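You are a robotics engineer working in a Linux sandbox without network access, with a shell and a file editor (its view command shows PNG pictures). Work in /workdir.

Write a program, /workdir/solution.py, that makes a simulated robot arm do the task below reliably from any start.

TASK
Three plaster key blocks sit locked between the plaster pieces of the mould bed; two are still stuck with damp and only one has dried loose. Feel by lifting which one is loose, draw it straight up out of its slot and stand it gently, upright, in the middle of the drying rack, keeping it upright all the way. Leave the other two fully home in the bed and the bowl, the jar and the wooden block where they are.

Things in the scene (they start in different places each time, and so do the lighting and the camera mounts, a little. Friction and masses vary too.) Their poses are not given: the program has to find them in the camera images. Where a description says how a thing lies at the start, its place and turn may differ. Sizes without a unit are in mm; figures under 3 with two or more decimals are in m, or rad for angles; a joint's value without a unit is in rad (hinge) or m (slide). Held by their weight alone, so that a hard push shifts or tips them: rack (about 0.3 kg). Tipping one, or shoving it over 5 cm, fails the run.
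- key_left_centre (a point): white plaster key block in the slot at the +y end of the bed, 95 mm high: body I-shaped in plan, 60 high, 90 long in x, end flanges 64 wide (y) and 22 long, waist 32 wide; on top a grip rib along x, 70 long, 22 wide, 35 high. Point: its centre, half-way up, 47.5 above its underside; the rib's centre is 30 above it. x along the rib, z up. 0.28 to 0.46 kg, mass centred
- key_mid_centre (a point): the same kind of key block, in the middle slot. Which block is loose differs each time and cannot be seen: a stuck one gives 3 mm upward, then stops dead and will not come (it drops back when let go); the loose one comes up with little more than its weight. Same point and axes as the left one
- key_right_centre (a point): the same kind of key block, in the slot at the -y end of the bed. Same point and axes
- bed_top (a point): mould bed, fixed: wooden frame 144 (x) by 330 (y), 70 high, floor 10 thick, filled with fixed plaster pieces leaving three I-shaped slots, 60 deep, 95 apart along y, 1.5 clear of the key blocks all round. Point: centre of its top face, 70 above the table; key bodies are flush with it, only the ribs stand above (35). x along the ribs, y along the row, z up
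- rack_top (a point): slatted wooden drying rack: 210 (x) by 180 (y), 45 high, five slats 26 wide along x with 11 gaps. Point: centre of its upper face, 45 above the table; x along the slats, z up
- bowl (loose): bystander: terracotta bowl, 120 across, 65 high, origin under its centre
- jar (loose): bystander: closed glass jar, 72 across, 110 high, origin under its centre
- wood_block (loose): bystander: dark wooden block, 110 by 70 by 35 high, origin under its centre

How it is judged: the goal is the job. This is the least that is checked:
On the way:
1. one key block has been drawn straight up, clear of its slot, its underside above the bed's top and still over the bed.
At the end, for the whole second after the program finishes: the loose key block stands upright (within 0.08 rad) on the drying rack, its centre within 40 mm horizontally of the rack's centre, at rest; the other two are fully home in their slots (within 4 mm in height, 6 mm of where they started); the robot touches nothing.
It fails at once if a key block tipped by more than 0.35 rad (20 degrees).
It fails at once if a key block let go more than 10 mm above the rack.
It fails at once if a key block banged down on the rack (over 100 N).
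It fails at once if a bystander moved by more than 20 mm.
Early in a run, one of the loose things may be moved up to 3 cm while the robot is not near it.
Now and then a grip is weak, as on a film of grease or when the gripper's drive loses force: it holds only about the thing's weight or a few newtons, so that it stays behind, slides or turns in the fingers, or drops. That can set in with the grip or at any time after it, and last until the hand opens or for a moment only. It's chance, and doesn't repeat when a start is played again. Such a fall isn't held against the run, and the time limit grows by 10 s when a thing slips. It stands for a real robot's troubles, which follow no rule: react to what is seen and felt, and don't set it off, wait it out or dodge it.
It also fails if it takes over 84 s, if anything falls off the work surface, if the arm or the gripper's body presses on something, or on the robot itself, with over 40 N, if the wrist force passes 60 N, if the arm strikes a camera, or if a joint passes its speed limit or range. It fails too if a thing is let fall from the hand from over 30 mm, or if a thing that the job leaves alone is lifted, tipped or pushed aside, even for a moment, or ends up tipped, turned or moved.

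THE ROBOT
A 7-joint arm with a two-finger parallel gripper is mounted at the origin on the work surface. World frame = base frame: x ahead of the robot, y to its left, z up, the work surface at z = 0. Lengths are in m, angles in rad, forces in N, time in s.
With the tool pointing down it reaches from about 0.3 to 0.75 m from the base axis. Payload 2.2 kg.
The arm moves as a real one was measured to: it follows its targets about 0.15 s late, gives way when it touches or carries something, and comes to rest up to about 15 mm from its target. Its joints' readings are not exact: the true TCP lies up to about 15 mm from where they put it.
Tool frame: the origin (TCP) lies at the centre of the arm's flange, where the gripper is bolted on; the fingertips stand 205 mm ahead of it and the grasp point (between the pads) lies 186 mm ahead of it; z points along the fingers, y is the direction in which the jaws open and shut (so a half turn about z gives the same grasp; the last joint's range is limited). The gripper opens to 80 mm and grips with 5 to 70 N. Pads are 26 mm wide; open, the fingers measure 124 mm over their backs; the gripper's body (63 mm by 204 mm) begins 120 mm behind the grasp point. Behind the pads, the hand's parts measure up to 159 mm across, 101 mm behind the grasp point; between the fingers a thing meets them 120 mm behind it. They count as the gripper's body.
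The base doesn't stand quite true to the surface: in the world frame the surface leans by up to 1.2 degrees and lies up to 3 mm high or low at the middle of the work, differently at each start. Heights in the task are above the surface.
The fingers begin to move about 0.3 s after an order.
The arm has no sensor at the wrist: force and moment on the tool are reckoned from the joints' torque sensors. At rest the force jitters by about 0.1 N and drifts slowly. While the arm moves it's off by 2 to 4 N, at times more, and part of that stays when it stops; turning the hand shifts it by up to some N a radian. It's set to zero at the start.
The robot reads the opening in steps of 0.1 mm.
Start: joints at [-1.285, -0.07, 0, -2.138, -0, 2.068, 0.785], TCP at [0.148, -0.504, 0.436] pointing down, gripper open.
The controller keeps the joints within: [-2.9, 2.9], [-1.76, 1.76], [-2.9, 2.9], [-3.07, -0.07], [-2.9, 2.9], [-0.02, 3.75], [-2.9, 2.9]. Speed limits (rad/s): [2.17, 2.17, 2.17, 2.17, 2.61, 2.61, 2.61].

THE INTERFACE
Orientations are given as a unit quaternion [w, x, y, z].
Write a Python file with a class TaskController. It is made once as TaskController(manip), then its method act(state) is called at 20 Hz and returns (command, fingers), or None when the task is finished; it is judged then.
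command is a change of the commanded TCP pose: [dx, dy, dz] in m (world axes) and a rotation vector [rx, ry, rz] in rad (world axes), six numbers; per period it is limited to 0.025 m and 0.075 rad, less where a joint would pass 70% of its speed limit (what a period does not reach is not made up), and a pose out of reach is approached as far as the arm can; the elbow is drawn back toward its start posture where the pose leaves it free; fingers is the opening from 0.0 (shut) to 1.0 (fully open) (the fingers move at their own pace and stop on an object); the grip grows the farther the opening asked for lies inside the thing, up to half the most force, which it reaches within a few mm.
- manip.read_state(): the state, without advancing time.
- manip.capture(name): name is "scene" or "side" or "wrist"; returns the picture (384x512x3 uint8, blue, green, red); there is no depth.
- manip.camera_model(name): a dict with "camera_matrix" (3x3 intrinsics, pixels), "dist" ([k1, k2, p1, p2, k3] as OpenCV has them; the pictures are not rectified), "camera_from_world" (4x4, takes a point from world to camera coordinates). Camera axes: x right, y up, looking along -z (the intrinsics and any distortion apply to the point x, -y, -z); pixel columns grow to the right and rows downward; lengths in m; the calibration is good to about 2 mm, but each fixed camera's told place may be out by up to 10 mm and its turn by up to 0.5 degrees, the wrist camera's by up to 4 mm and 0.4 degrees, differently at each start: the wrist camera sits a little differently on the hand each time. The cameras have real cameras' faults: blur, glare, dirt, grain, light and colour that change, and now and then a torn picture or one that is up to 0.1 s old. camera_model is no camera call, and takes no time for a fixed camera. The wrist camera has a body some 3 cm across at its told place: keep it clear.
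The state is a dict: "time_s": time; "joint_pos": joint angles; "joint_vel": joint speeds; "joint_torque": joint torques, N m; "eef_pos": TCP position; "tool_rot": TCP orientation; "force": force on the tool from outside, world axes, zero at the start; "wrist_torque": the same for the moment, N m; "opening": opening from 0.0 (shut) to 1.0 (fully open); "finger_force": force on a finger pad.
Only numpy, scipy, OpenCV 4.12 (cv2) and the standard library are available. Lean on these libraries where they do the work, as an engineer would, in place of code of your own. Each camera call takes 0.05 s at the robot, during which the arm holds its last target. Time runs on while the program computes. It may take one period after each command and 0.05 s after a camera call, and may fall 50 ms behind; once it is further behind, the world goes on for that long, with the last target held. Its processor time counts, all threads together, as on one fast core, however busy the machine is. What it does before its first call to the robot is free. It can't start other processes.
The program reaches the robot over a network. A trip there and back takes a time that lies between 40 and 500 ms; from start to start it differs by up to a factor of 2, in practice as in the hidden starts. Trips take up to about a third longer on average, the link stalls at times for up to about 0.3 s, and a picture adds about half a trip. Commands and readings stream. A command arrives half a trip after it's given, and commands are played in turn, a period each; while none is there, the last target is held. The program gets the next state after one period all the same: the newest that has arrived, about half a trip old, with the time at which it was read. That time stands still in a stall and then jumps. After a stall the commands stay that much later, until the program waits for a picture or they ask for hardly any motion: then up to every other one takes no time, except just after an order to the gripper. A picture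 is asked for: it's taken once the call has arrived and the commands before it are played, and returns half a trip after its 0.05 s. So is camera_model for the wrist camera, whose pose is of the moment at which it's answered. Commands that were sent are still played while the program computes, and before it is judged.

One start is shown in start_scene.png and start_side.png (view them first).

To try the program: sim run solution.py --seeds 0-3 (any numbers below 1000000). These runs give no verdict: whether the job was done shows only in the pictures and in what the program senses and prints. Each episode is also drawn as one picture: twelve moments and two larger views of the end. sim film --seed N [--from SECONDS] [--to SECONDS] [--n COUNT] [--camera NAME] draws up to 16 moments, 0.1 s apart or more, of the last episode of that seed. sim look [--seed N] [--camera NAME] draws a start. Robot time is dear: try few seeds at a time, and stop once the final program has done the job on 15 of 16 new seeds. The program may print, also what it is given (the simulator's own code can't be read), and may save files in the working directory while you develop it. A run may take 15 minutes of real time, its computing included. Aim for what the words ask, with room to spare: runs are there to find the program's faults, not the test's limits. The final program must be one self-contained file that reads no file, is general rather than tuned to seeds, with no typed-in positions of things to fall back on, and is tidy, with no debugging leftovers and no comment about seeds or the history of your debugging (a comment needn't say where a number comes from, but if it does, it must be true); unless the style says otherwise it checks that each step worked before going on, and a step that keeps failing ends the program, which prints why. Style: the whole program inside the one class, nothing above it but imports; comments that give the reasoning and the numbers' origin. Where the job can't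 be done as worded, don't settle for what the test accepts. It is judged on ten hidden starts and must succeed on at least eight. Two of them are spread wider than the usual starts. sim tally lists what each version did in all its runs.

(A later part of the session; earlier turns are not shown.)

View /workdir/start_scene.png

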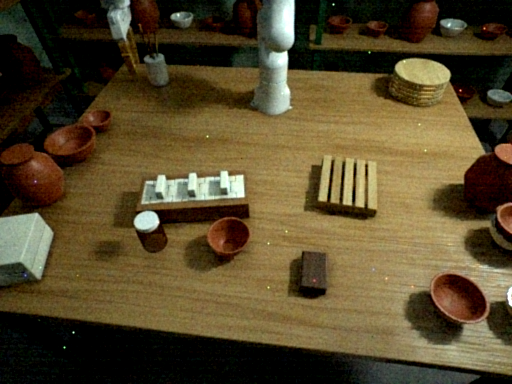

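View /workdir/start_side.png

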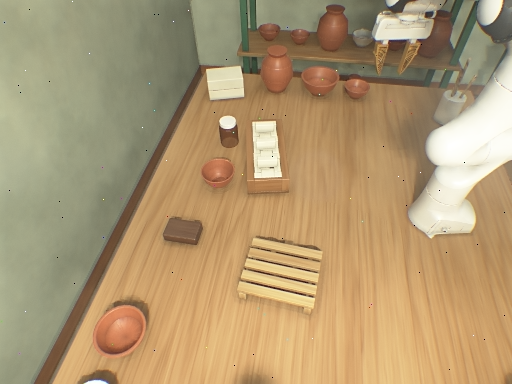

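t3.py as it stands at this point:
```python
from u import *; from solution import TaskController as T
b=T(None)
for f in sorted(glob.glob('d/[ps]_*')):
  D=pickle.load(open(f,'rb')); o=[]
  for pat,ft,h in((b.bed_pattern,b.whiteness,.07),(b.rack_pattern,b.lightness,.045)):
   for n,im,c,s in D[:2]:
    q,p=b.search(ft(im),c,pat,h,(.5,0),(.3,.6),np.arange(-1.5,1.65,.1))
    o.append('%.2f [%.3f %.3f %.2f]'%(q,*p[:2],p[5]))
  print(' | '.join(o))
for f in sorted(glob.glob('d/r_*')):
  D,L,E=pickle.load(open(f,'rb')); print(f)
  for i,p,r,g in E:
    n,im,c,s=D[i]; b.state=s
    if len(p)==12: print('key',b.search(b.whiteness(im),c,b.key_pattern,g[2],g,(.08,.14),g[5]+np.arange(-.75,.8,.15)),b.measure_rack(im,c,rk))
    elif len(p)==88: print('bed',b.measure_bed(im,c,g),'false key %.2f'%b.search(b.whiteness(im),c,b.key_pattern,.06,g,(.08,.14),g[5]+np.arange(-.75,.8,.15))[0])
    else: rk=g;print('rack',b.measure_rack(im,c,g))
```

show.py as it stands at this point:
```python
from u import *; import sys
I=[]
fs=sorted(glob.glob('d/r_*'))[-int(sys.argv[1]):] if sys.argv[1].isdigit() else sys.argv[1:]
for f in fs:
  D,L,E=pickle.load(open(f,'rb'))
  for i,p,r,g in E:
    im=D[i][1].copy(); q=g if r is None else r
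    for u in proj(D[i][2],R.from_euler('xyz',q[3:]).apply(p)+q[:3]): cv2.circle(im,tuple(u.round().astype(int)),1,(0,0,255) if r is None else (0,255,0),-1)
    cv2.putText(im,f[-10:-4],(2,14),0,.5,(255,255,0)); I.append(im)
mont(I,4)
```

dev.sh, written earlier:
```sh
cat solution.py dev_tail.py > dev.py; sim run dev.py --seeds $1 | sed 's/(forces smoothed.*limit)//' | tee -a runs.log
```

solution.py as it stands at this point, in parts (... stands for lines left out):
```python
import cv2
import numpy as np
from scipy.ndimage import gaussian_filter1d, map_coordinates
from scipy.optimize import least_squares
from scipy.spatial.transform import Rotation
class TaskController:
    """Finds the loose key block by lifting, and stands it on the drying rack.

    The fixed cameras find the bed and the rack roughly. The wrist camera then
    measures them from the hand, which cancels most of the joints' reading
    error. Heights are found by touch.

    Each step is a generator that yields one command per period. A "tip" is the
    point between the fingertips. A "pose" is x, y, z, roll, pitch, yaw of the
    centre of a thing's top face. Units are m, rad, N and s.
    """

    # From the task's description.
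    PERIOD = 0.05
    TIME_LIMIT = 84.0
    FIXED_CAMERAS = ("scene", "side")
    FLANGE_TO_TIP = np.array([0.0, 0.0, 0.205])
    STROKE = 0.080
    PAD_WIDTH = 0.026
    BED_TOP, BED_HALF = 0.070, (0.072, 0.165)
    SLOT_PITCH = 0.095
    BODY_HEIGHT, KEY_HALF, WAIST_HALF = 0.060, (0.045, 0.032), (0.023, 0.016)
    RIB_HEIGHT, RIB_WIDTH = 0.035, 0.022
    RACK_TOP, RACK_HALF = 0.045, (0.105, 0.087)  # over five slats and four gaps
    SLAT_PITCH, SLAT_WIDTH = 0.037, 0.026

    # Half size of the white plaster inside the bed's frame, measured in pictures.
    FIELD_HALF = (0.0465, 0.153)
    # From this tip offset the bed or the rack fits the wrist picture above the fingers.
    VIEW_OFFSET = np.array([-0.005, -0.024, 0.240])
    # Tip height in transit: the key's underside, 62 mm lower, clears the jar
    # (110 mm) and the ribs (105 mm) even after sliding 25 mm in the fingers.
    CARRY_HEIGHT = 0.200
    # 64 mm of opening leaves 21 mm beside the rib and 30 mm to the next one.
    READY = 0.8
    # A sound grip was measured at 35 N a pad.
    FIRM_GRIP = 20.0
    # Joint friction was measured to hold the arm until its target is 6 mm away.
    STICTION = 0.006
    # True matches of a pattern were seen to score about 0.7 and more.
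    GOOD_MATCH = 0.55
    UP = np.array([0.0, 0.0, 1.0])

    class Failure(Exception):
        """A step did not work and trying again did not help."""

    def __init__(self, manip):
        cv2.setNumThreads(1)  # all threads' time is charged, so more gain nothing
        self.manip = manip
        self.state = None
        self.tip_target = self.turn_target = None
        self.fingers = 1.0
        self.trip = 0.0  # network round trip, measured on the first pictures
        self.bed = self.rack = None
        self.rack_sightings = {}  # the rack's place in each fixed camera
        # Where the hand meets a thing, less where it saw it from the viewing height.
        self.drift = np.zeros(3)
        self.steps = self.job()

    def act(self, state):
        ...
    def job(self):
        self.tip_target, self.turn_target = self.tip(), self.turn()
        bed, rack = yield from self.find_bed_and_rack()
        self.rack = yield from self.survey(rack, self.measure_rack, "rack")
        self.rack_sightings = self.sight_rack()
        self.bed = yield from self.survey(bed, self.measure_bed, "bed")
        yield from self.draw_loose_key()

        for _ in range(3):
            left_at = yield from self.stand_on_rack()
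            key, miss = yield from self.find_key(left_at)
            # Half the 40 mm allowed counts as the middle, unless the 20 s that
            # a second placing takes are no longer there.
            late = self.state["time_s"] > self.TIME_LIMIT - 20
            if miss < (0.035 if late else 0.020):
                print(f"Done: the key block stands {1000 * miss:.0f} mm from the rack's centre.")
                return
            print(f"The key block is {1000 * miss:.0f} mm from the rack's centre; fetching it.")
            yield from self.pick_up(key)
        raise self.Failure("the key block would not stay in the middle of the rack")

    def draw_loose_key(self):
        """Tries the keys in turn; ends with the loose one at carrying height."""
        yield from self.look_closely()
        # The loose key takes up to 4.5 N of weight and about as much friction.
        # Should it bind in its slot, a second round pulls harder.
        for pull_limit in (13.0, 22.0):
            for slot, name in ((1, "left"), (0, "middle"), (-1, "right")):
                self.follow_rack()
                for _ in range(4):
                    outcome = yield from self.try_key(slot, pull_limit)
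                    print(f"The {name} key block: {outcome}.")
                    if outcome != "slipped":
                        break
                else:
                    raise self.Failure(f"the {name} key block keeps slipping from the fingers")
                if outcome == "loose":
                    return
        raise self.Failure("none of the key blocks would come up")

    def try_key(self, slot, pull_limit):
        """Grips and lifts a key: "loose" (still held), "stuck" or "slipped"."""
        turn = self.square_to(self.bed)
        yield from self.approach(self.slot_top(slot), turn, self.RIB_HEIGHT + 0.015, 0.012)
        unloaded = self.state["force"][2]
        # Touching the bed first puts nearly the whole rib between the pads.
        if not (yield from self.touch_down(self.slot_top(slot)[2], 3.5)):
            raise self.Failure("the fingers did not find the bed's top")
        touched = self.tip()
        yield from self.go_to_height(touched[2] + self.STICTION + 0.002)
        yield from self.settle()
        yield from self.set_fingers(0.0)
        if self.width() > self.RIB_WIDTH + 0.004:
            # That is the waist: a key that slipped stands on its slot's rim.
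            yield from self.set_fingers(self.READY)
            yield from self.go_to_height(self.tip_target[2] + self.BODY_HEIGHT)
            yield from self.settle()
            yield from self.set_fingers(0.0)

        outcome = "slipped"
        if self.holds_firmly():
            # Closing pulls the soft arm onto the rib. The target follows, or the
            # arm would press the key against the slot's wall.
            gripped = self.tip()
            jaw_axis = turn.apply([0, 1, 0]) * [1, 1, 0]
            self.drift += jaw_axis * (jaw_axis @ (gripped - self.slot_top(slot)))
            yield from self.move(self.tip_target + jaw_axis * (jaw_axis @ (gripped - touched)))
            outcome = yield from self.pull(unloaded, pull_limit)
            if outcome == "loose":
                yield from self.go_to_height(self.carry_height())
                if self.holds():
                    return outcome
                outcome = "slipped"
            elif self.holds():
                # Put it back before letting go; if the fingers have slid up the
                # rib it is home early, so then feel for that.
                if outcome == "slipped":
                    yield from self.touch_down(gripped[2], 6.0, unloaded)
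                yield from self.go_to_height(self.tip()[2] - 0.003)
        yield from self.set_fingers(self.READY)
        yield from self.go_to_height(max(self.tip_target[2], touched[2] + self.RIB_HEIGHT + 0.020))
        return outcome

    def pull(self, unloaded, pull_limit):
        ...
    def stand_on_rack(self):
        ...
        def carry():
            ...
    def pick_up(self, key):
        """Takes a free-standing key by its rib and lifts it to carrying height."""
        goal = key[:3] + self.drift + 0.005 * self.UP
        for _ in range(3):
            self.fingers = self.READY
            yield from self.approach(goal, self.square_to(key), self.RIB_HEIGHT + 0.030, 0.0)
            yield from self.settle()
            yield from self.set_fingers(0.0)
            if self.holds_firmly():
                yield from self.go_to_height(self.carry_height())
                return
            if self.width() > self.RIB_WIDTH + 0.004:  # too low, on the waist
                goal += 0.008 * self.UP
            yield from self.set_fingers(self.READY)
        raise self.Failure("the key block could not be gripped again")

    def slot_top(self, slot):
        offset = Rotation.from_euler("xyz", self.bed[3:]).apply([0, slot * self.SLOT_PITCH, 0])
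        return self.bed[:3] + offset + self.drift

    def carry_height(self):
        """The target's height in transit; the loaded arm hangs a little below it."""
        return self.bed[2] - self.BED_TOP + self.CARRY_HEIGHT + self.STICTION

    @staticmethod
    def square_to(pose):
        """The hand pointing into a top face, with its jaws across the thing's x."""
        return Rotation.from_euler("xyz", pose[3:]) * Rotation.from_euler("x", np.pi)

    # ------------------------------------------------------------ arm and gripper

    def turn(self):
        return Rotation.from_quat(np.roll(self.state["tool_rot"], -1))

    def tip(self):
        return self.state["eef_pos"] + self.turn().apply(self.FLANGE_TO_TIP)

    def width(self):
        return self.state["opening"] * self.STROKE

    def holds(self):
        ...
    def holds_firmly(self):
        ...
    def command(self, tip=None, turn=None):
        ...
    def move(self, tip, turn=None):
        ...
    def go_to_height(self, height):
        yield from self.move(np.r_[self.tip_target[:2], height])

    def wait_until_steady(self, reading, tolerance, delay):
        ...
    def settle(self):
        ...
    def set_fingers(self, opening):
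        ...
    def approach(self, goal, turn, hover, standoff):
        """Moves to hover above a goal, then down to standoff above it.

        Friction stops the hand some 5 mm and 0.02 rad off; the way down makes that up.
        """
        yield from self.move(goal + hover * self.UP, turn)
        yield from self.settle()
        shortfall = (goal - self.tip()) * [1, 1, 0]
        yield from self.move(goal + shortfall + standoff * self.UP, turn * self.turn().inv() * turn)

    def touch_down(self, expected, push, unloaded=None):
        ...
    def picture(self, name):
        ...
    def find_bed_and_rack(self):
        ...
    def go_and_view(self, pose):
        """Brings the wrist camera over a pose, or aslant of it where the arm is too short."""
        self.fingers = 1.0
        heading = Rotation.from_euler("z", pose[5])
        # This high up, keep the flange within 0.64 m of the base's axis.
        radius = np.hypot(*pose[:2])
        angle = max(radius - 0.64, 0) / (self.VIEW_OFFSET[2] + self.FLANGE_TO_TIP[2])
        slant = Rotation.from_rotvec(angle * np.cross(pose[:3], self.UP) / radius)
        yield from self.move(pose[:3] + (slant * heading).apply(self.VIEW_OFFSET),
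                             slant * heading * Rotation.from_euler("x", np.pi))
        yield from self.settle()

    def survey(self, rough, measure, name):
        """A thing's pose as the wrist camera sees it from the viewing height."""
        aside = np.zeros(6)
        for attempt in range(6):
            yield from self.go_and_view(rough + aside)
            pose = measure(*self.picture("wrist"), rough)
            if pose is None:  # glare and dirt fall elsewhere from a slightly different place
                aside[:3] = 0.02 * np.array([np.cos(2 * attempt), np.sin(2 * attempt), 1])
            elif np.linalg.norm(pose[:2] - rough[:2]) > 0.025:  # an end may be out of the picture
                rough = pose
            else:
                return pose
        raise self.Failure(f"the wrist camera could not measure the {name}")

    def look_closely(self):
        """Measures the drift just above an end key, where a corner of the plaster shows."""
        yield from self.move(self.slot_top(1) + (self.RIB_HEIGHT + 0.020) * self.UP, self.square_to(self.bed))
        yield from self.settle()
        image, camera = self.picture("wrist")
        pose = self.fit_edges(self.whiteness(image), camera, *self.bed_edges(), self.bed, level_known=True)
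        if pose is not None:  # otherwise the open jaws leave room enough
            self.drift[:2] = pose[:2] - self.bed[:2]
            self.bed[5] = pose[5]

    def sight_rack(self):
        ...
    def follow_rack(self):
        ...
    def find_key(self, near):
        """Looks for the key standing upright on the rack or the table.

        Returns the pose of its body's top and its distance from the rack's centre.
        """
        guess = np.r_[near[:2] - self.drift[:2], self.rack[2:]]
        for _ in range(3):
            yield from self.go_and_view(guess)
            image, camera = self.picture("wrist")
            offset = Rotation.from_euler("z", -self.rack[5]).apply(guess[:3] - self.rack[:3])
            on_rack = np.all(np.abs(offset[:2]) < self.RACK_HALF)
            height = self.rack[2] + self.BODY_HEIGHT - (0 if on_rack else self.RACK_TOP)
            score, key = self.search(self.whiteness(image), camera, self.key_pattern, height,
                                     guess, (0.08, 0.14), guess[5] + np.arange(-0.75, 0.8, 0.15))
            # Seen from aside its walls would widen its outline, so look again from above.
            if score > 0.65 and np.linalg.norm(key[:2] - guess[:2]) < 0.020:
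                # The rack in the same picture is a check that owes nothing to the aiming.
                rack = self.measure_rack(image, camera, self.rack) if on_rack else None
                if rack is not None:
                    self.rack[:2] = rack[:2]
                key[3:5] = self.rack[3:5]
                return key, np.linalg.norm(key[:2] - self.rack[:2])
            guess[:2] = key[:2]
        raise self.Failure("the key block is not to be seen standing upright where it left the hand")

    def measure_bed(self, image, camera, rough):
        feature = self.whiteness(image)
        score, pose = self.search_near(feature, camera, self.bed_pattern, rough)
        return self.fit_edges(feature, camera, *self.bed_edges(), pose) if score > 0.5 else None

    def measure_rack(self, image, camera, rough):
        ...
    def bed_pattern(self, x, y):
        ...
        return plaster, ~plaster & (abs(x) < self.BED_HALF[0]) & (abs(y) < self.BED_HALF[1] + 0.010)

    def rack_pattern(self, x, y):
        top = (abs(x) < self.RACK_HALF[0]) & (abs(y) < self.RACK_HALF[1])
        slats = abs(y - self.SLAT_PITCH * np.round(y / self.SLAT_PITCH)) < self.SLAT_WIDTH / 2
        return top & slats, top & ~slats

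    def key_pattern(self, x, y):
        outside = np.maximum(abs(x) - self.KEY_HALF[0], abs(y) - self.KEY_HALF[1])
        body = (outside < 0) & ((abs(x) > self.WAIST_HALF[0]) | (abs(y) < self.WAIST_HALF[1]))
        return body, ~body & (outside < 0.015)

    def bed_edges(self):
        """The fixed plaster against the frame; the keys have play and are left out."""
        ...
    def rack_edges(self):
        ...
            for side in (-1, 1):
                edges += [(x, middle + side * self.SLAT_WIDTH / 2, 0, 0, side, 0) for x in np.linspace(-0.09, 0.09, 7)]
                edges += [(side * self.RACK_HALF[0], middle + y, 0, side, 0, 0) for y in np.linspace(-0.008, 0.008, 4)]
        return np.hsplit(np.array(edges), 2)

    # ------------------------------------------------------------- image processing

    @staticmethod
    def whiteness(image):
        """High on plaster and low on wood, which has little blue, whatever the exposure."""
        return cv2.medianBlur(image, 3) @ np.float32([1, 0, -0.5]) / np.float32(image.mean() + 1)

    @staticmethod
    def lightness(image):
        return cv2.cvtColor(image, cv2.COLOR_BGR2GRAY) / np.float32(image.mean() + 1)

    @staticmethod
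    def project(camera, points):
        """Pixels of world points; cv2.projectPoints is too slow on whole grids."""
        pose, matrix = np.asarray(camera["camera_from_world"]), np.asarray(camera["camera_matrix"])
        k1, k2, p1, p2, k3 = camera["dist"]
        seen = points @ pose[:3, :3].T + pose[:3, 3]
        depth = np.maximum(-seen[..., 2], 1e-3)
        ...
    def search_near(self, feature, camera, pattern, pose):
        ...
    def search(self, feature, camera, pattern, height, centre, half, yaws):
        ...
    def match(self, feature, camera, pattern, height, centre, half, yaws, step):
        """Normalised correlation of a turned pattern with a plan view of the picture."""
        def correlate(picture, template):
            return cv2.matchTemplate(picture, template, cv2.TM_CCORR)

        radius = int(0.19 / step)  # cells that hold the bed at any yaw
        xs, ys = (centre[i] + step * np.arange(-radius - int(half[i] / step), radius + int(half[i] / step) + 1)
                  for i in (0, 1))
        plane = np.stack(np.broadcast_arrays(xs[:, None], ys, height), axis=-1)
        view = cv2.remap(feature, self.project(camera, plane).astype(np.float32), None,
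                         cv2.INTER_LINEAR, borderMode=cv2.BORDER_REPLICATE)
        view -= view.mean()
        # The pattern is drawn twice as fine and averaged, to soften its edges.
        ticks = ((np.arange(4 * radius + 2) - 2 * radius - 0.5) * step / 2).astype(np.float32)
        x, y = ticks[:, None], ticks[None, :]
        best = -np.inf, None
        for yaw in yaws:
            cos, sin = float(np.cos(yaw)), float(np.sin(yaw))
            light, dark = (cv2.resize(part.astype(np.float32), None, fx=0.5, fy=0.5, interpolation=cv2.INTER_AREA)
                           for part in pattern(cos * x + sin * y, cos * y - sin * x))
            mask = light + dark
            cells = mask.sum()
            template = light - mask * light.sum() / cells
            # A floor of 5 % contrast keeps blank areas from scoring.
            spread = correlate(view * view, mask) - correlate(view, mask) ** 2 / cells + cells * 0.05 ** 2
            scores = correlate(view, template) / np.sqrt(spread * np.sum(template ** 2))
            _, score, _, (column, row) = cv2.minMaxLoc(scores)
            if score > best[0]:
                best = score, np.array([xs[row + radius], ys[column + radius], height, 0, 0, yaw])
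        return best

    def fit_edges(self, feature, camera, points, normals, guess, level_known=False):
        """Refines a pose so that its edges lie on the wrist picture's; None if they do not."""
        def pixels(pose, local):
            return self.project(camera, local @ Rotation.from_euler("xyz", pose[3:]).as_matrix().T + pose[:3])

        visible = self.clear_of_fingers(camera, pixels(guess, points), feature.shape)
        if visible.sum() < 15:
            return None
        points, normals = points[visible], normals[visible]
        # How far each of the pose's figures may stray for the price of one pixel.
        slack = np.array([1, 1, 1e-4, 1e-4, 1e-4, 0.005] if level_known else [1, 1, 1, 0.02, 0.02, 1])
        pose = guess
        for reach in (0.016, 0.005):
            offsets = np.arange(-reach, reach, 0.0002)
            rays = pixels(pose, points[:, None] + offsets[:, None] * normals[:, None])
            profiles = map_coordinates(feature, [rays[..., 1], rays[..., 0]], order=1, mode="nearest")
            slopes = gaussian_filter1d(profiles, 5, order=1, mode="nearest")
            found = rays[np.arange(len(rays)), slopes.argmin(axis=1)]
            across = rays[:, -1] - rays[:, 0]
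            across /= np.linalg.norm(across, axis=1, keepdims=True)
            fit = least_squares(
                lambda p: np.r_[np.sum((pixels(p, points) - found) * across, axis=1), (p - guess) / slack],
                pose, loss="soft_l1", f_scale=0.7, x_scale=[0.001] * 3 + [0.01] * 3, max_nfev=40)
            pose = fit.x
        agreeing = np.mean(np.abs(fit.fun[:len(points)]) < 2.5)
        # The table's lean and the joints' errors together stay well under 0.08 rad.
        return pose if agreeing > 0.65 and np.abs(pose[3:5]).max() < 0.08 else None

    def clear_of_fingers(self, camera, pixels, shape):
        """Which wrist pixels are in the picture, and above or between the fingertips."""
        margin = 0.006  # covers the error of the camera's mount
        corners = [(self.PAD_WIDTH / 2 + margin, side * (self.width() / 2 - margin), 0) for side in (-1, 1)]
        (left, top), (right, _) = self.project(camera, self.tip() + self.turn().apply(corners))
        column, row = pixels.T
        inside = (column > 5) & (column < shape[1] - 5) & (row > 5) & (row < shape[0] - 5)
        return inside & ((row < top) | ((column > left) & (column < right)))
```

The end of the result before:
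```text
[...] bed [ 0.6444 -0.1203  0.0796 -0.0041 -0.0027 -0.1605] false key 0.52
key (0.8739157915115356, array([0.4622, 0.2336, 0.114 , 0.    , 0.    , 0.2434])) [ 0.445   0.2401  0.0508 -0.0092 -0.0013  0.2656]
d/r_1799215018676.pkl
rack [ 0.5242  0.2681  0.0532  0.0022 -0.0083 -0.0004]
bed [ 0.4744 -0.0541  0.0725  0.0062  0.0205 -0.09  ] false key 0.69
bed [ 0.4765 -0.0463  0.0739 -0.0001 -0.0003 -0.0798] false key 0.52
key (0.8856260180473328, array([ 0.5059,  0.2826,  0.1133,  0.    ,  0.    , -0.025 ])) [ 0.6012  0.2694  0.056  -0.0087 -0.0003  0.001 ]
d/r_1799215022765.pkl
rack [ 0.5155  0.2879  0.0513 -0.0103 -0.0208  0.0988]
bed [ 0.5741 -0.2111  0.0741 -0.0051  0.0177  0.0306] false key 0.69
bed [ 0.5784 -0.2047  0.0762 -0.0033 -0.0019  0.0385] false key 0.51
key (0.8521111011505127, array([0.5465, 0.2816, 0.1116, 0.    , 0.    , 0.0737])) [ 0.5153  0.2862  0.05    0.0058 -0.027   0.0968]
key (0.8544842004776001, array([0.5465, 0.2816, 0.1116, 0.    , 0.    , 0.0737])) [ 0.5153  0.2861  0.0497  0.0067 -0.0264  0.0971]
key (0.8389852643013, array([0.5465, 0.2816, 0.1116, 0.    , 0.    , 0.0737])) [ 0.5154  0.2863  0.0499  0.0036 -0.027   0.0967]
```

```bash
cd /workdir; head -8 ed1.py > edlib.py; cat > ed2.py <<'E'
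exec(open('edlib.py').read())
between("        agreeing = ","\n    def clear_of",'''        # Sides and ends must both agree, or the pose could have slid along one of them.
        close, ends = np.abs(fit.fun[:len(points)]) < 2.5, normals[:, 0] != 0
        agrees = all(group.sum() > max(4, 0.55 * len(group)) for group in (close[ends], close[~ends]))
        # The table's lean and the joints' errors together stay well under 0.08 rad.
        return pose if agrees and np.abs(pose[3:5]).max() < 0.08 else None
''')
rep("borderMode=cv2.BORDER_REPLICATE)","borderValue=float(feature.mean()))")
between("        top = (abs(x) < self.RACK_HALF[0])","\n    def key_pattern",'''        # A strip of the darker table beyond the ends fixes the place along the slats.
        area = (abs(x) < self.RACK_HALF[0] + 0.010) & (abs(y) < self.RACK_HALF[1])
        across = abs(y - self.SLAT_PITCH * np.round(y / self.SLAT_PITCH))
        slats = (abs(x) < self.RACK_HALF[0]) & (across < self.SLAT_WIDTH / 2)
        return area & slats, area & ~slats
''')
rep('''            score, key = self.search(self.whiteness(image), camera,''','''            feature = self.whiteness(image)
            self.paint_out_bed(feature, camera)
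            score, key = self.search(feature, camera,''')
rep('''    def measure_bed(''','''    def paint_out_bed(self, feature, camera):
        """Blanks the bed's plaster, whose corners would pass for a key."""
        corners = np.array([(1, 1, 0), (1, -1, 0), (-1, -1, 0), (-1, 1, 0)]) * (*self.BED_HALF, 0)
        outline = self.project(camera, self.to_world(self.bed, corners))
        cv2.fillPoly(feature, [outline.astype(np.int32)], float(np.median(feature)))

    def measure_bed(''')
between("            offset = Rotation.from_euler(\"z\", -self.rack[5])","            height = self.rack[2] +","            on_rack = self.is_over(guess, self.rack, self.RACK_HALF)\n")
between("        offset = Rotation.from_euler(\"xyz\", self.bed[3:])","\n    def carry_height","        return self.to_world(self.bed, np.array([0, slot * self.SLOT_PITCH, 0])) + self.drift\n")
rep('''self.project(camera, local @ Rotation.from_euler("xyz", pose[3:]).as_matrix().T + pose[:3])''','self.project(camera, self.to_world(pose, local))')
rep('''    @staticmethod
    def square_to''','''    @staticmethod
    def to_world(pose, points):
        return points @ Rotation.from_euler("xyz", pose[3:]).as_matrix().T + pose[:3]

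    @staticmethod
    def is_over(point, pose, half):
        offset = Rotation.from_euler("z", -pose[5]).apply(point[:3] - pose[:3])
        return np.all(np.abs(offset[:2]) < half)

    @staticmethod
    def square_to''')
between("        yield from self.draw_loose_key()\n","            key, miss =",'''        yield from self.look_closely()
        yield from self.draw_loose_key()

        for _ in range(4):
            left_at = yield from self.stand_on_rack()
            if self.is_over(left_at, self.bed, self.BED_HALF):
                # White on white, it is better felt for than looked for.
                self.dropped = True
                if not (yield from self.draw(np.r_[left_at[:2], self.bed[2]], "fallen", self.PULL_LIMITS[-1])):
                    raise self.Failure("the fallen key block would not come up from the bed")
                continue
''')
between("    def draw_loose_key","        touched = self.tip()",'''    def draw_loose_key(self):
        """Tries the keys in turn; ends with the loose one at carrying height."""
        for pull_limit in self.PULL_LIMITS:
            for slot, name in ((1, "left"), (0, "middle"), (-1, "right")):
                self.follow_rack()
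                if (yield from self.draw(self.slot_top(slot), name, pull_limit)):
                    return
        raise self.Failure("none of the key blocks would come up")

    def draw(self, place, name, pull_limit):
        """Whether the key at this place of the bed came up. A slip says nothing, so it tries again."""
        for _ in range(4):
            outcome = yield from self.try_key(place, pull_limit)
            print(f"The {name} key block: {outcome}.")
            if outcome != "slipped":
                return outcome == "loose"
        raise self.Failure(f"the {name} key block keeps slipping from the fingers")

    def try_key(self, place, pull_limit):
        """Grips and lifts a key: "loose" (still held), "stuck" or "slipped"."""
        turn = self.square_to(self.bed)
        # A dropped key may stand on top of the bed, so then the creeping starts above it.
        standoff = 0.012 + (self.BODY_HEIGHT + self.RIB_HEIGHT if self.dropped else 0)
        yield from self.approach(place, turn, max(standoff, self.RIB_HEIGHT + 0.015), standoff)
        unloaded = self.state["force"][2]
        # Touching the bed first puts nearly the whole rib between the pads.
        if not (yield from self.touch_down(place[2], 3.5)):
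            raise self.Failure("the fingers did not find the bed's top")
''')
rep('''            self.drift += jaw_axis * (jaw_axis @ (gripped - self.slot_top(slot)))
''','')
rep("a key that slipped stands on its slot's rim.","the key stands on top of the bed.")
rep('''                    return outcome
                outcome = "slipped"
''','''                    return outcome
                outcome, self.dropped = "slipped", True
''')
rep('''        self.steps = self.job()
''','''        self.dropped = False  # whether the key has fallen from above its slot
        self.steps = self.job()
''')
rep('''        yield from self.move(self.slot_top(1) +''','''        self.fingers = self.READY
        yield from self.move(self.slot_top(1) +''')
open('solution.py','w').write(s)
E
python3 ed2.py && python3 t3.py | cut -c1-170
```

```bash
cd /workdir; sh dev.sh 6-11; python3 show.py 6
```

View /workdir/m.png

```text
0.89 [0.446 -0.009 0.20] | 0.92 [0.437 -0.012 0.18] | 0.78 [0.467 0.372 0.08] | 0.90 [0.428 0.369 0.08]
0.84 [0.578 -0.192 0.03] | 0.95 [0.575 -0.195 0.03] | 0.86 [0.485 0.300 0.10] | 0.84 [0.485 0.306 0.08]
0.84 [0.623 -0.108 -0.17] | 0.93 [0.635 -0.105 -0.15] | 0.85 [0.404 0.261 0.25] | 0.84 [0.413 0.258 0.28]
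0.85 [0.581 -0.150 -0.15] | 0.93 [0.590 -0.144 -0.17] | 0.92 [0.485 0.384 0.23] | 0.86 [0.500 0.384 0.20]
0.85 [0.467 -0.042 -0.07] | 0.94 [0.467 -0.033 -0.07] | 0.83 [0.533 0.264 0.00] | 0.80 [0.536 0.267 0.00]
0.75 [0.452 -0.051 -0.05] | 0.95 [0.455 -0.048 -0.05] | 0.85 [0.554 0.408 -0.05] | 0.84 [0.560 0.411 -0.05]
0.83 [0.602 -0.198 0.10] | 0.93 [0.605 -0.177 0.13] | 0.86 [0.377 0.345 -0.02] | 0.86 [0.380 0.354 0.00]
0.84 [0.533 -0.186 -0.10] | 0.95 [0.545 -0.186 -0.10] | 0.90 [0.434 0.210 -0.30] | 0.86 [0.449 0.204 -0.30]
0.85 [0.482 -0.102 0.10] | 0.96 [0.464 -0.117 0.13] | 0.81 [0.533 0.195 -0.25] | 0.84 [0.512 0.189 -0.25]
0.84 [0.656 -0.060 -0.15] | 0.94 [0.653 -0.054 -0.15] | 0.89 [0.578 0.261 0.23] | 0.86 [0.575 0.264 0.23]
0.85 [0.440 0.027 -0.15] | 0.94 [0.434 0.027 -0.12] | 0.75 [0.482 0.375 0.18] | 0.85 [0.464 0.384 0.18]
0.87 [0.530 -0.231 -0.20] | 0.95 [0.545 -0.228 -0.17] | 0.89 [0.539 0.297 -0.25] | 0.83 [0.551 0.306 -0.25]
0.87 [0.536 -0.051 -0.10] | 0.95 [0.536 -0.057 -0.10] | 0.88 [0.506 0.288 0.03] | 0.87 [0.506 0.285 0.05]
d/r_1799215013035.pkl
rack [ 0.5166  0.3762  0.057   0.0007 -0.0072  0.2081]
bed [ 0.5753 -0.1815  0.0727 -0.0038  0.0158 -0.1679] false key 0.65
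bed None false key 0.52
key (0.8703218698501587, array([0.5313, 0.3864, 0.117 , 0.    , 0.    , 0.1831])) [ 0.5151  0.3759  0.0554  0.0014 -0.0166  0.2055]
d/r_1799215013559.pkl
rack [ 0.4439  0.2415  0.0529 -0.022   0.0098  0.267 ]
rack [ 0.4454  0.241   0.054  -0.014   0.005   0.2684]
bed [ 0.6411 -0.1256  0.0766 -0.006   0.0141 -0.167 ] false key 0.69
bed [ 0.6444 -0.1203  0.0799 -0.0052 -0.0035 -0.1607] false key 0.52
key (0.8739157915115356, array([0.4622, 0.2336, 0.114 , 0.    , 0.    , 0.2434])) [ 0.445   0.2401  0.0508 -0.0092 -0.0013  0.2656]
d/r_1799215018676.pkl
rack [ 0.5242  0.2681  0.0532  0.0022 -0.0083 -0.0004]
bed [ 0.4744 -0.0541  0.0725  0.0062  0.0205 -0.09  ] false key 0.69
bed [ 0.4766 -0.0463  0.0741 -0.0017 -0.0017 -0.0793] false key 0.52
key (0.8856258988380432, array([ 0.5059,  0.2826,  0.1133,  0.    ,  0.    , -0.025 ])) [ 0.5239  0.269   0.0534 -0.0013 -0.0181 -0.0028]
d/r_1799215022765.pkl
rack [ 0.5155  0.2879  0.0515 -0.0087 -0.0204  0.0986]
bed [ 0.5741 -0.2111  0.0741 -0.0051  0.0177  0.0306] false key 0.69
bed [ 0.5784 -0.2047  0.0763 -0.0053 -0.0025  0.0383] false key 0.51
key (0.8521111011505127, array([0.5465, 0.2816, 0.1116, 0.    , 0.    , 0.0737])) [ 0.5153  0.2861  0.0501  0.0087 -0.0269  0.0969]
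key (0.8544842600822449, array([0.5465, 0.2816, 0.1116, 0.    , 0.    , 0.0737])) [ 0.5153  0.2862  0.0498  0.0079 -0.0263  0.0971]
key (0.8389853239059448, array([0.5465, 0.2816, 0.1116, 0.    , 0.    , 0.0737])) [ 0.5154  0.2863  0.0501  0.0043 -0.0275  0.0965]
```

```text
seed 6: stopped at 13.65 s: the program stopped with an error, or used up its computing time (13.65 s, 0.28 s of it while the program computed)
  peaks : {'wrist_N': 3.63, 'joint_speed': 0.38}
  printed:
    Traceback (most recent call last):
      File "/workdir/dev.py", line 627, in act
        c=super().act(st)
      File "/workdir/dev.py", line 71, in act
        return next(self.steps, None)
      File "/workdir/dev.py", line 85, in job
        yield from self.draw_loose_key()
      File "/workdir/dev.py", line 108, in draw_loose_key
        for pull_limit in self.PULL_LIMITS:
                          ^^^^^^^^^^^^^^^^
    AttributeError: 'TaskController' object has no attribute 'PULL_LIMITS'
      fit 6.3 [ 0.5934  0.3948  0.0594 -0.0039 -0.0148 -0.047 ]
      fit 8.0 [ 0.5936  0.3936  0.0602 -0.0094 -0.0018 -0.0447]
      fit 11.1 [ 0.4576 -0.0675  0.0819 -0.0089  0.0257 -0.0499]
      fit 13.2 [ 0.4606 -0.0582  0.0819 -0.0089  0.0257 -0.041 ]
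seed 7: stopped at 10.47 s: the program stopped with an error, or used up its computing time (10.47 s, 0.28 s of it while the program computed)
  peaks : {'wrist_N': 2.04, 'joint_speed': 0.36}
  printed:
    Traceback (most recent call last):
      File "/workdir/dev.py", line 627, in act
        c=super().act(st)
      File "/workdir/dev.py", line 71, in act
        return next(self.steps, None)
      File "/workdir/dev.py", line 85, in job
        yield from self.draw_loose_key()
      File "/workdir/dev.py", line 108, in draw_loose_key
        for pull_limit in self.PULL_LIMITS:
                          ^^^^^^^^^^^^^^^^
    AttributeError: 'TaskController' object has no attribute 'PULL_LIMITS'
      fit 4.2 [ 0.4439  0.1851  0.0564  0.0035 -0.008  -0.2857]
      fit 5.6 [ 0.4438  0.1845  0.0556  0.0043 -0.0147 -0.282 ]
      fit 8.5 [ 0.5409 -0.2105  0.0758  0.0051  0.0195 -0.1082]
      fit 10.2 [ 0.5453 -0.2034  0.0758  0.0051  0.0195 -0.0998]
seed 8: stopped at 10.47 s: the program stopped with an error, or used up its computing time (10.47 s, 0.28 s of it while the program computed)
  peaks : {'wrist_N': 4.61, 'joint_speed': 0.48}
  printed:
    Traceback (most recent call last):
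      File "/workdir/dev.py", line 627, in act
        c=super().act(st)
      File "/workdir/dev.py", line 71, in act
        return next(self.steps, None)
      File "/workdir/dev.py", line 85, in job
        yield from self.draw_loose_key()
      File "/workdir/dev.py", line 108, in draw_loose_key
        for pull_limit in self.PULL_LIMITS:
                          ^^^^^^^^^^^^^^^^
    AttributeError: 'TaskController' object has no attribute 'PULL_LIMITS'
      fit 4.5 [ 0.5422  0.1908  0.0534 -0.0077 -0.0053 -0.2461]
      fit 6.0 [ 0.5427  0.1902  0.0529 -0.0035 -0.0083 -0.2444]
      fit 8.4 [ 0.4713 -0.1181  0.0762 -0.0339  0.0383  0.1134]
      fit 10.2 [ 0.4745 -0.1095  0.0763 -0.0339  0.0383  0.1228]
seed 9: stopped at 14.55 s: the program stopped with an error, or used up its computing time (14.55 s, 0.21 s of it while the program computed)
  peaks : {'wrist_N': 2.13, 'joint_speed': 0.43}
  printed:
    Traceback (most recent call last):
      File "/workdir/dev.py", line 627, in act
        c=super().act(st)
      File "/workdir/dev.py", line 71, in act
        return next(self.steps, None)
      File "/workdir/dev.py", line 85, in job
        yield from self.draw_loose_key()
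      File "/workdir/dev.py", line 108, in draw_loose_key
        for pull_limit in self.PULL_LIMITS:
                          ^^^^^^^^^^^^^^^^
    AttributeError: 'TaskController' object has no attribute 'PULL_LIMITS'
      fit 4.8 [ 0.4102  0.3403  0.0522 -0.0057 -0.0033 -0.011 ]
      fit 6.8 [ 0.412   0.34    0.0518 -0.0082 -0.0025 -0.0107]
      fit 10.6 [ 0.6094 -0.2217  0.0785 -0.0123  0.0313  0.1078]
      fit 12.2 [ 0.6081 -0.2204  0.0767 -0.0459  0.0407  0.1122]
      fit 14.1 [ 0.6105 -0.2142  0.0767 -0.0459  0.0407  0.1186]
seed 10: stopped at 13.96 s: the program stopped with an error, or used up its computing time (13.96 s, 0.22 s of it while the program computed)
  peaks : {'wrist_N': 2.1, 'joint_speed': 0.34}
  printed:
    Traceback (most recent call last):
      File "/workdir/dev.py", line 627, in act
        c=super().act(st)
      File "/workdir/dev.py", line 71, in act
        return next(self.steps, None)
      File "/workdir/dev.py", line 85, in job
        yield from self.draw_loose_key()
      File "/workdir/dev.py", line 108, in draw_loose_key
        for pull_limit in self.PULL_LIMITS:
                          ^^^^^^^^^^^^^^^^
    AttributeError: 'TaskController' object has no attribute 'PULL_LIMITS'
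      fit 5.8 [ 0.5924  0.223   0.0541 -0.0133 -0.0134  0.2243]
      fit 7.6 [ 0.5918  0.2216  0.0538 -0.0076 -0.0087  0.222 ]
      fit 10.2 [ 0.6586 -0.0814  0.075  -0.0046  0.0196 -0.1397]
      fit 11.6 [ 0.6581 -0.0813  0.0743 -0.0187  0.0226 -0.1388]
      fit 13.5 [ 0.6594 -0.0766  0.0743 -0.0187  0.0226 -0.1349]
seed 11: stopped at 11.22 s: the program stopped with an error, or used up its computing time (11.22 s, 0.28 s of it while the program computed)
  peaks : {'wrist_N': 1.9, 'joint_speed': 0.35}
  printed:
    Traceback (most recent call last):
      File "/workdir/dev.py", line 627, in act
        c=super().act(st)
      File "/workdir/dev.py", line 71, in act
        return next(self.steps, None)
      File "/workdir/dev.py", line 85, in job
        yield from self.draw_loose_key()
      File "/workdir/dev.py", line 108, in draw_loose_key
        for pull_limit in self.PULL_LIMITS:
                          ^^^^^^^^^^^^^^^^
    AttributeError: 'TaskController' object has no attribute 'PULL_LIMITS'
      fit 5.0 [ 0.5448  0.318   0.0457 -0.0042 -0.0341 -0.2516]
      fit 8.7 [ 0.5297 -0.245   0.0734 -0.0259  0.02   -0.1912]
      fit 10.8 [ 0.5337 -0.2363  0.0734 -0.0259  0.02   -0.183 ]
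seed 6 drawn, picture: /workdir/pics/film_24_6.png
seed 7 drawn, picture: /workdir/pics/film_24_7.png
seed 8 drawn, picture: /workdir/pics/film_24_8.png
seed 9 drawn, picture: /workdir/pics/film_24_9.png
seed 10 drawn, picture: /workdir/pics/film_24_10.png
seed 11 drawn, picture: /workdir/pics/film_24_11.png
6 run
```

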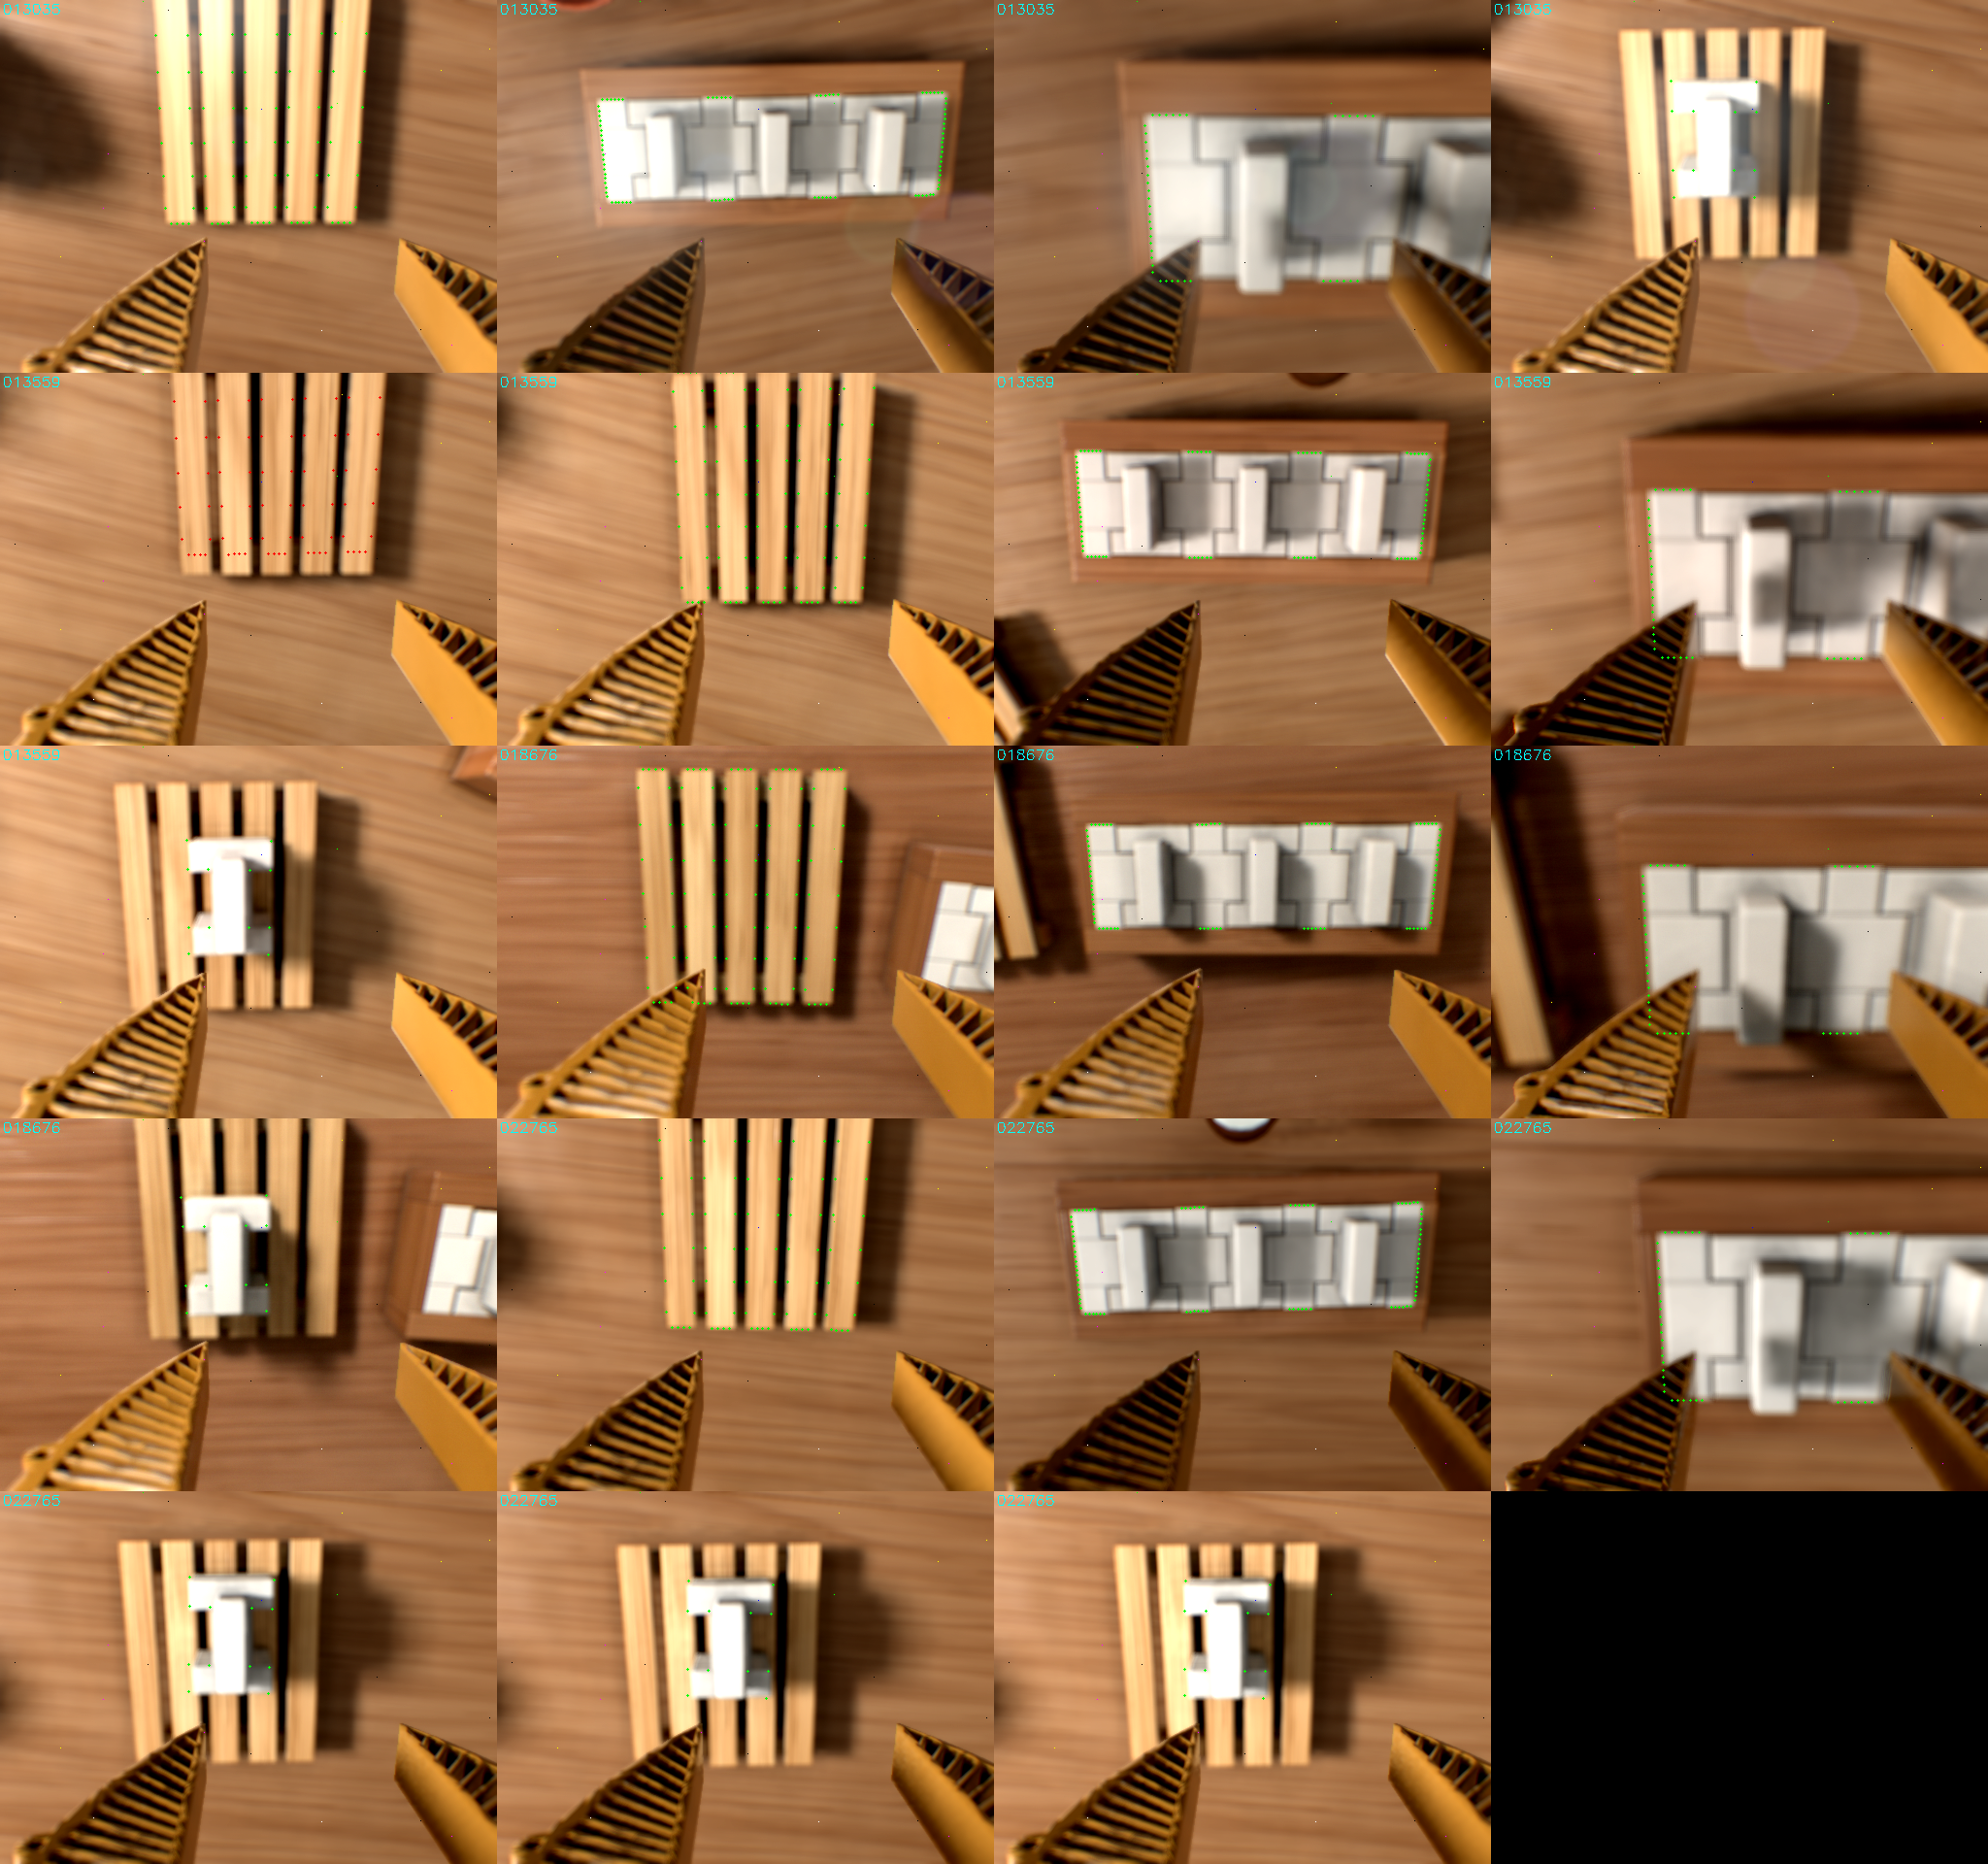

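```bash
cd /workdir; cat > ed3.py <<'E'
exec(open('edlib.py').read())
rep("    # A sound grip",'''    # The loose key takes up to 4.5 N of weight and about as much friction.
    # Should it bind in its slot, a second round pulls harder.
    PULL_LIMITS = (13.0, 22.0)
    # A sound grip''')
rep("[-0.005, -0.024, 0.240]","[-0.014, -0.024, 0.240]")
rep('''A "pose" is x, y, z, roll, pitch, yaw of the
    centre of a thing's top face. Units''','''A "pose" is x, y, z and yaw of the centre of
    a thing's top face. Units''')
s=s.replace("[5]","[3]").replace('Rotation.from_euler("xyz", pose[3:])','Rotation.from_euler("z", pose[3])')
rep("height, 0, 0, yaw]","height, yaw]")
rep("aside = np.zeros(6)","aside = np.zeros(4)")
rep("                key[3:5] = self.rack[3:5]\n","")
rep("The hand pointing into a top face, with","The hand pointing down, with")
rep('''                             slant * heading * Rotation.from_euler("x", np.pi))''','''                             slant * self.square_to(pose))''')
rep('''        """Refines a pose so that its edges lie on the wrist picture's; None if they do not."""
        def pixels(pose, local):
            return self.project(camera, self.to_world(pose, local))

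''','''        """Refines a pose so that its edges lie on the wrist picture's; None if they do not.

        The lean is fitted too, but not returned: between pictures it scatters by
        more than the table can lean.
        """
        def pixels(pose, local):
            return self.project(camera, self.to_world(pose, Rotation.from_euler("xy", pose[4:]).apply(local)))

        guess = np.r_[guess, 0, 0]
''')
rep("[1, 1, 1e-4, 1e-4, 1e-4, 0.005] if level_known else [1, 1, 1, 0.02, 0.02, 1]","[1, 1, 1e-4, 0.005, 1e-4, 1e-4] if level_known else [1, 1, 1, 1, 0.01, 0.01]")
between("        # The table's lean and the joints' errors together","\n    def clear_of","        return pose[:4] if agrees else None\n")
# true vertical
rep("    UP = np.array([0.0, 0.0, 1.0])\n","")
rep("np.cross(pose[:3], self.UP)","np.array([pose[1], -pose[0], 0])")
s=s.replace("self.UP","self.up")
rep("        self.dropped = False","        self.up = np.array([0.0, 0.0, 1.0])  # the true vertical, as the joints read it\n        self.dropped = False")
rep("            self.bed[3] = pose[3]\n","            self.up[:2] = -self.drift[:2] / (self.bed[2] + self.VIEW_OFFSET[2] - self.tip()[2])\n            self.bed[3] = pose[3]\n")
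rep("self.move(np.r_[self.tip_target[:2], height])","self.move(self.tip_target + (height - self.tip_target[2]) * self.up)")
rep("shortfall = (goal - self.tip())","shortfall = (self.tip_target - self.tip())")
open('solution.py','w').write(s)
import re
used=set(re.findall(r'self\.(\w+)',s)); print([u for u in used if not re.search(r'(def|class) %s\b|^    [A-Z_, ]*\b%s\b[A-Z_, ]* =|self\.%s =' %(u,u,u),s,re.M)])
E
python3 ed3.py && sh dev.sh 6
```

```text
[]
seed 6: stopped at 7.20 s: the program stopped with an error, or used up its computing time (7.2 s, 0.26 s of it while the program computed)
  peaks : {'wrist_N': 0.61, 'joint_speed': 0.37}
  printed:
    Traceback (most recent call last):
      File "/workdir/dev.py", line 634, in act
        c=super().act(st)
      File "/workdir/dev.py", line 74, in act
        return next(self.steps, None)
      File "/workdir/dev.py", line 84, in job
        self.rack = yield from self.survey(rack, self.measure_rack, "rack")
                    ^^^^^^^^^^^^^^^^^^^^^^^^^^^^^^^^^^^^^^^^^^^^^^^^^^^^^^^
      File "/workdir/dev.py", line 395, in survey
        pose = measure(*self.picture("wrist"), rough)
      File "/workdir/dev.py", line 476, in measure_rack
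        return self.fit_edges(feature, camera, *self.rack_edges(), pose) if score > 0.4 else None
               ~~~~~~~~~~~~~~^^^^^^^^^^^^^^^^^^^^^^^^^^^^^^^^^^^^^^^^^^^
      File "/workdir/dev.py", line 645, in fit_edges
        r=super().fit_edges(f,c,p,n,g,**k); s.E.append((len(s.D)-1,p,None if r is None else r.copy(),g.copy())); print('  fit %.1f'%s.state['time_s'],r); return r
      File "/workdir/dev.py", line 602, in fit_edges
        rays = pixels(pose, points[:, None] + offsets[:, None] * normals[:, None])
      File "/workdir/dev.py", line 590, in pixels
        return self.project(camera, self.to_world(pose, Rotation.from_euler("xy", pose[4:]).apply(local)))
                                                        ~~~~~~~~~~~~~~~~~~~~~~~~~~~~~~~~~~~~~~~~~^^^^^^^
      File "scipy/spatial/transform/_rotation.pyx", line 2580, in scipy.spatial.transform._rotation.Rotation.apply
    ValueError: Expected input of shape (3,) or (P, 3), got (73, 160, 3).
seed 6 drawn, picture: /workdir/pics/film_25_6.png
1 run
```

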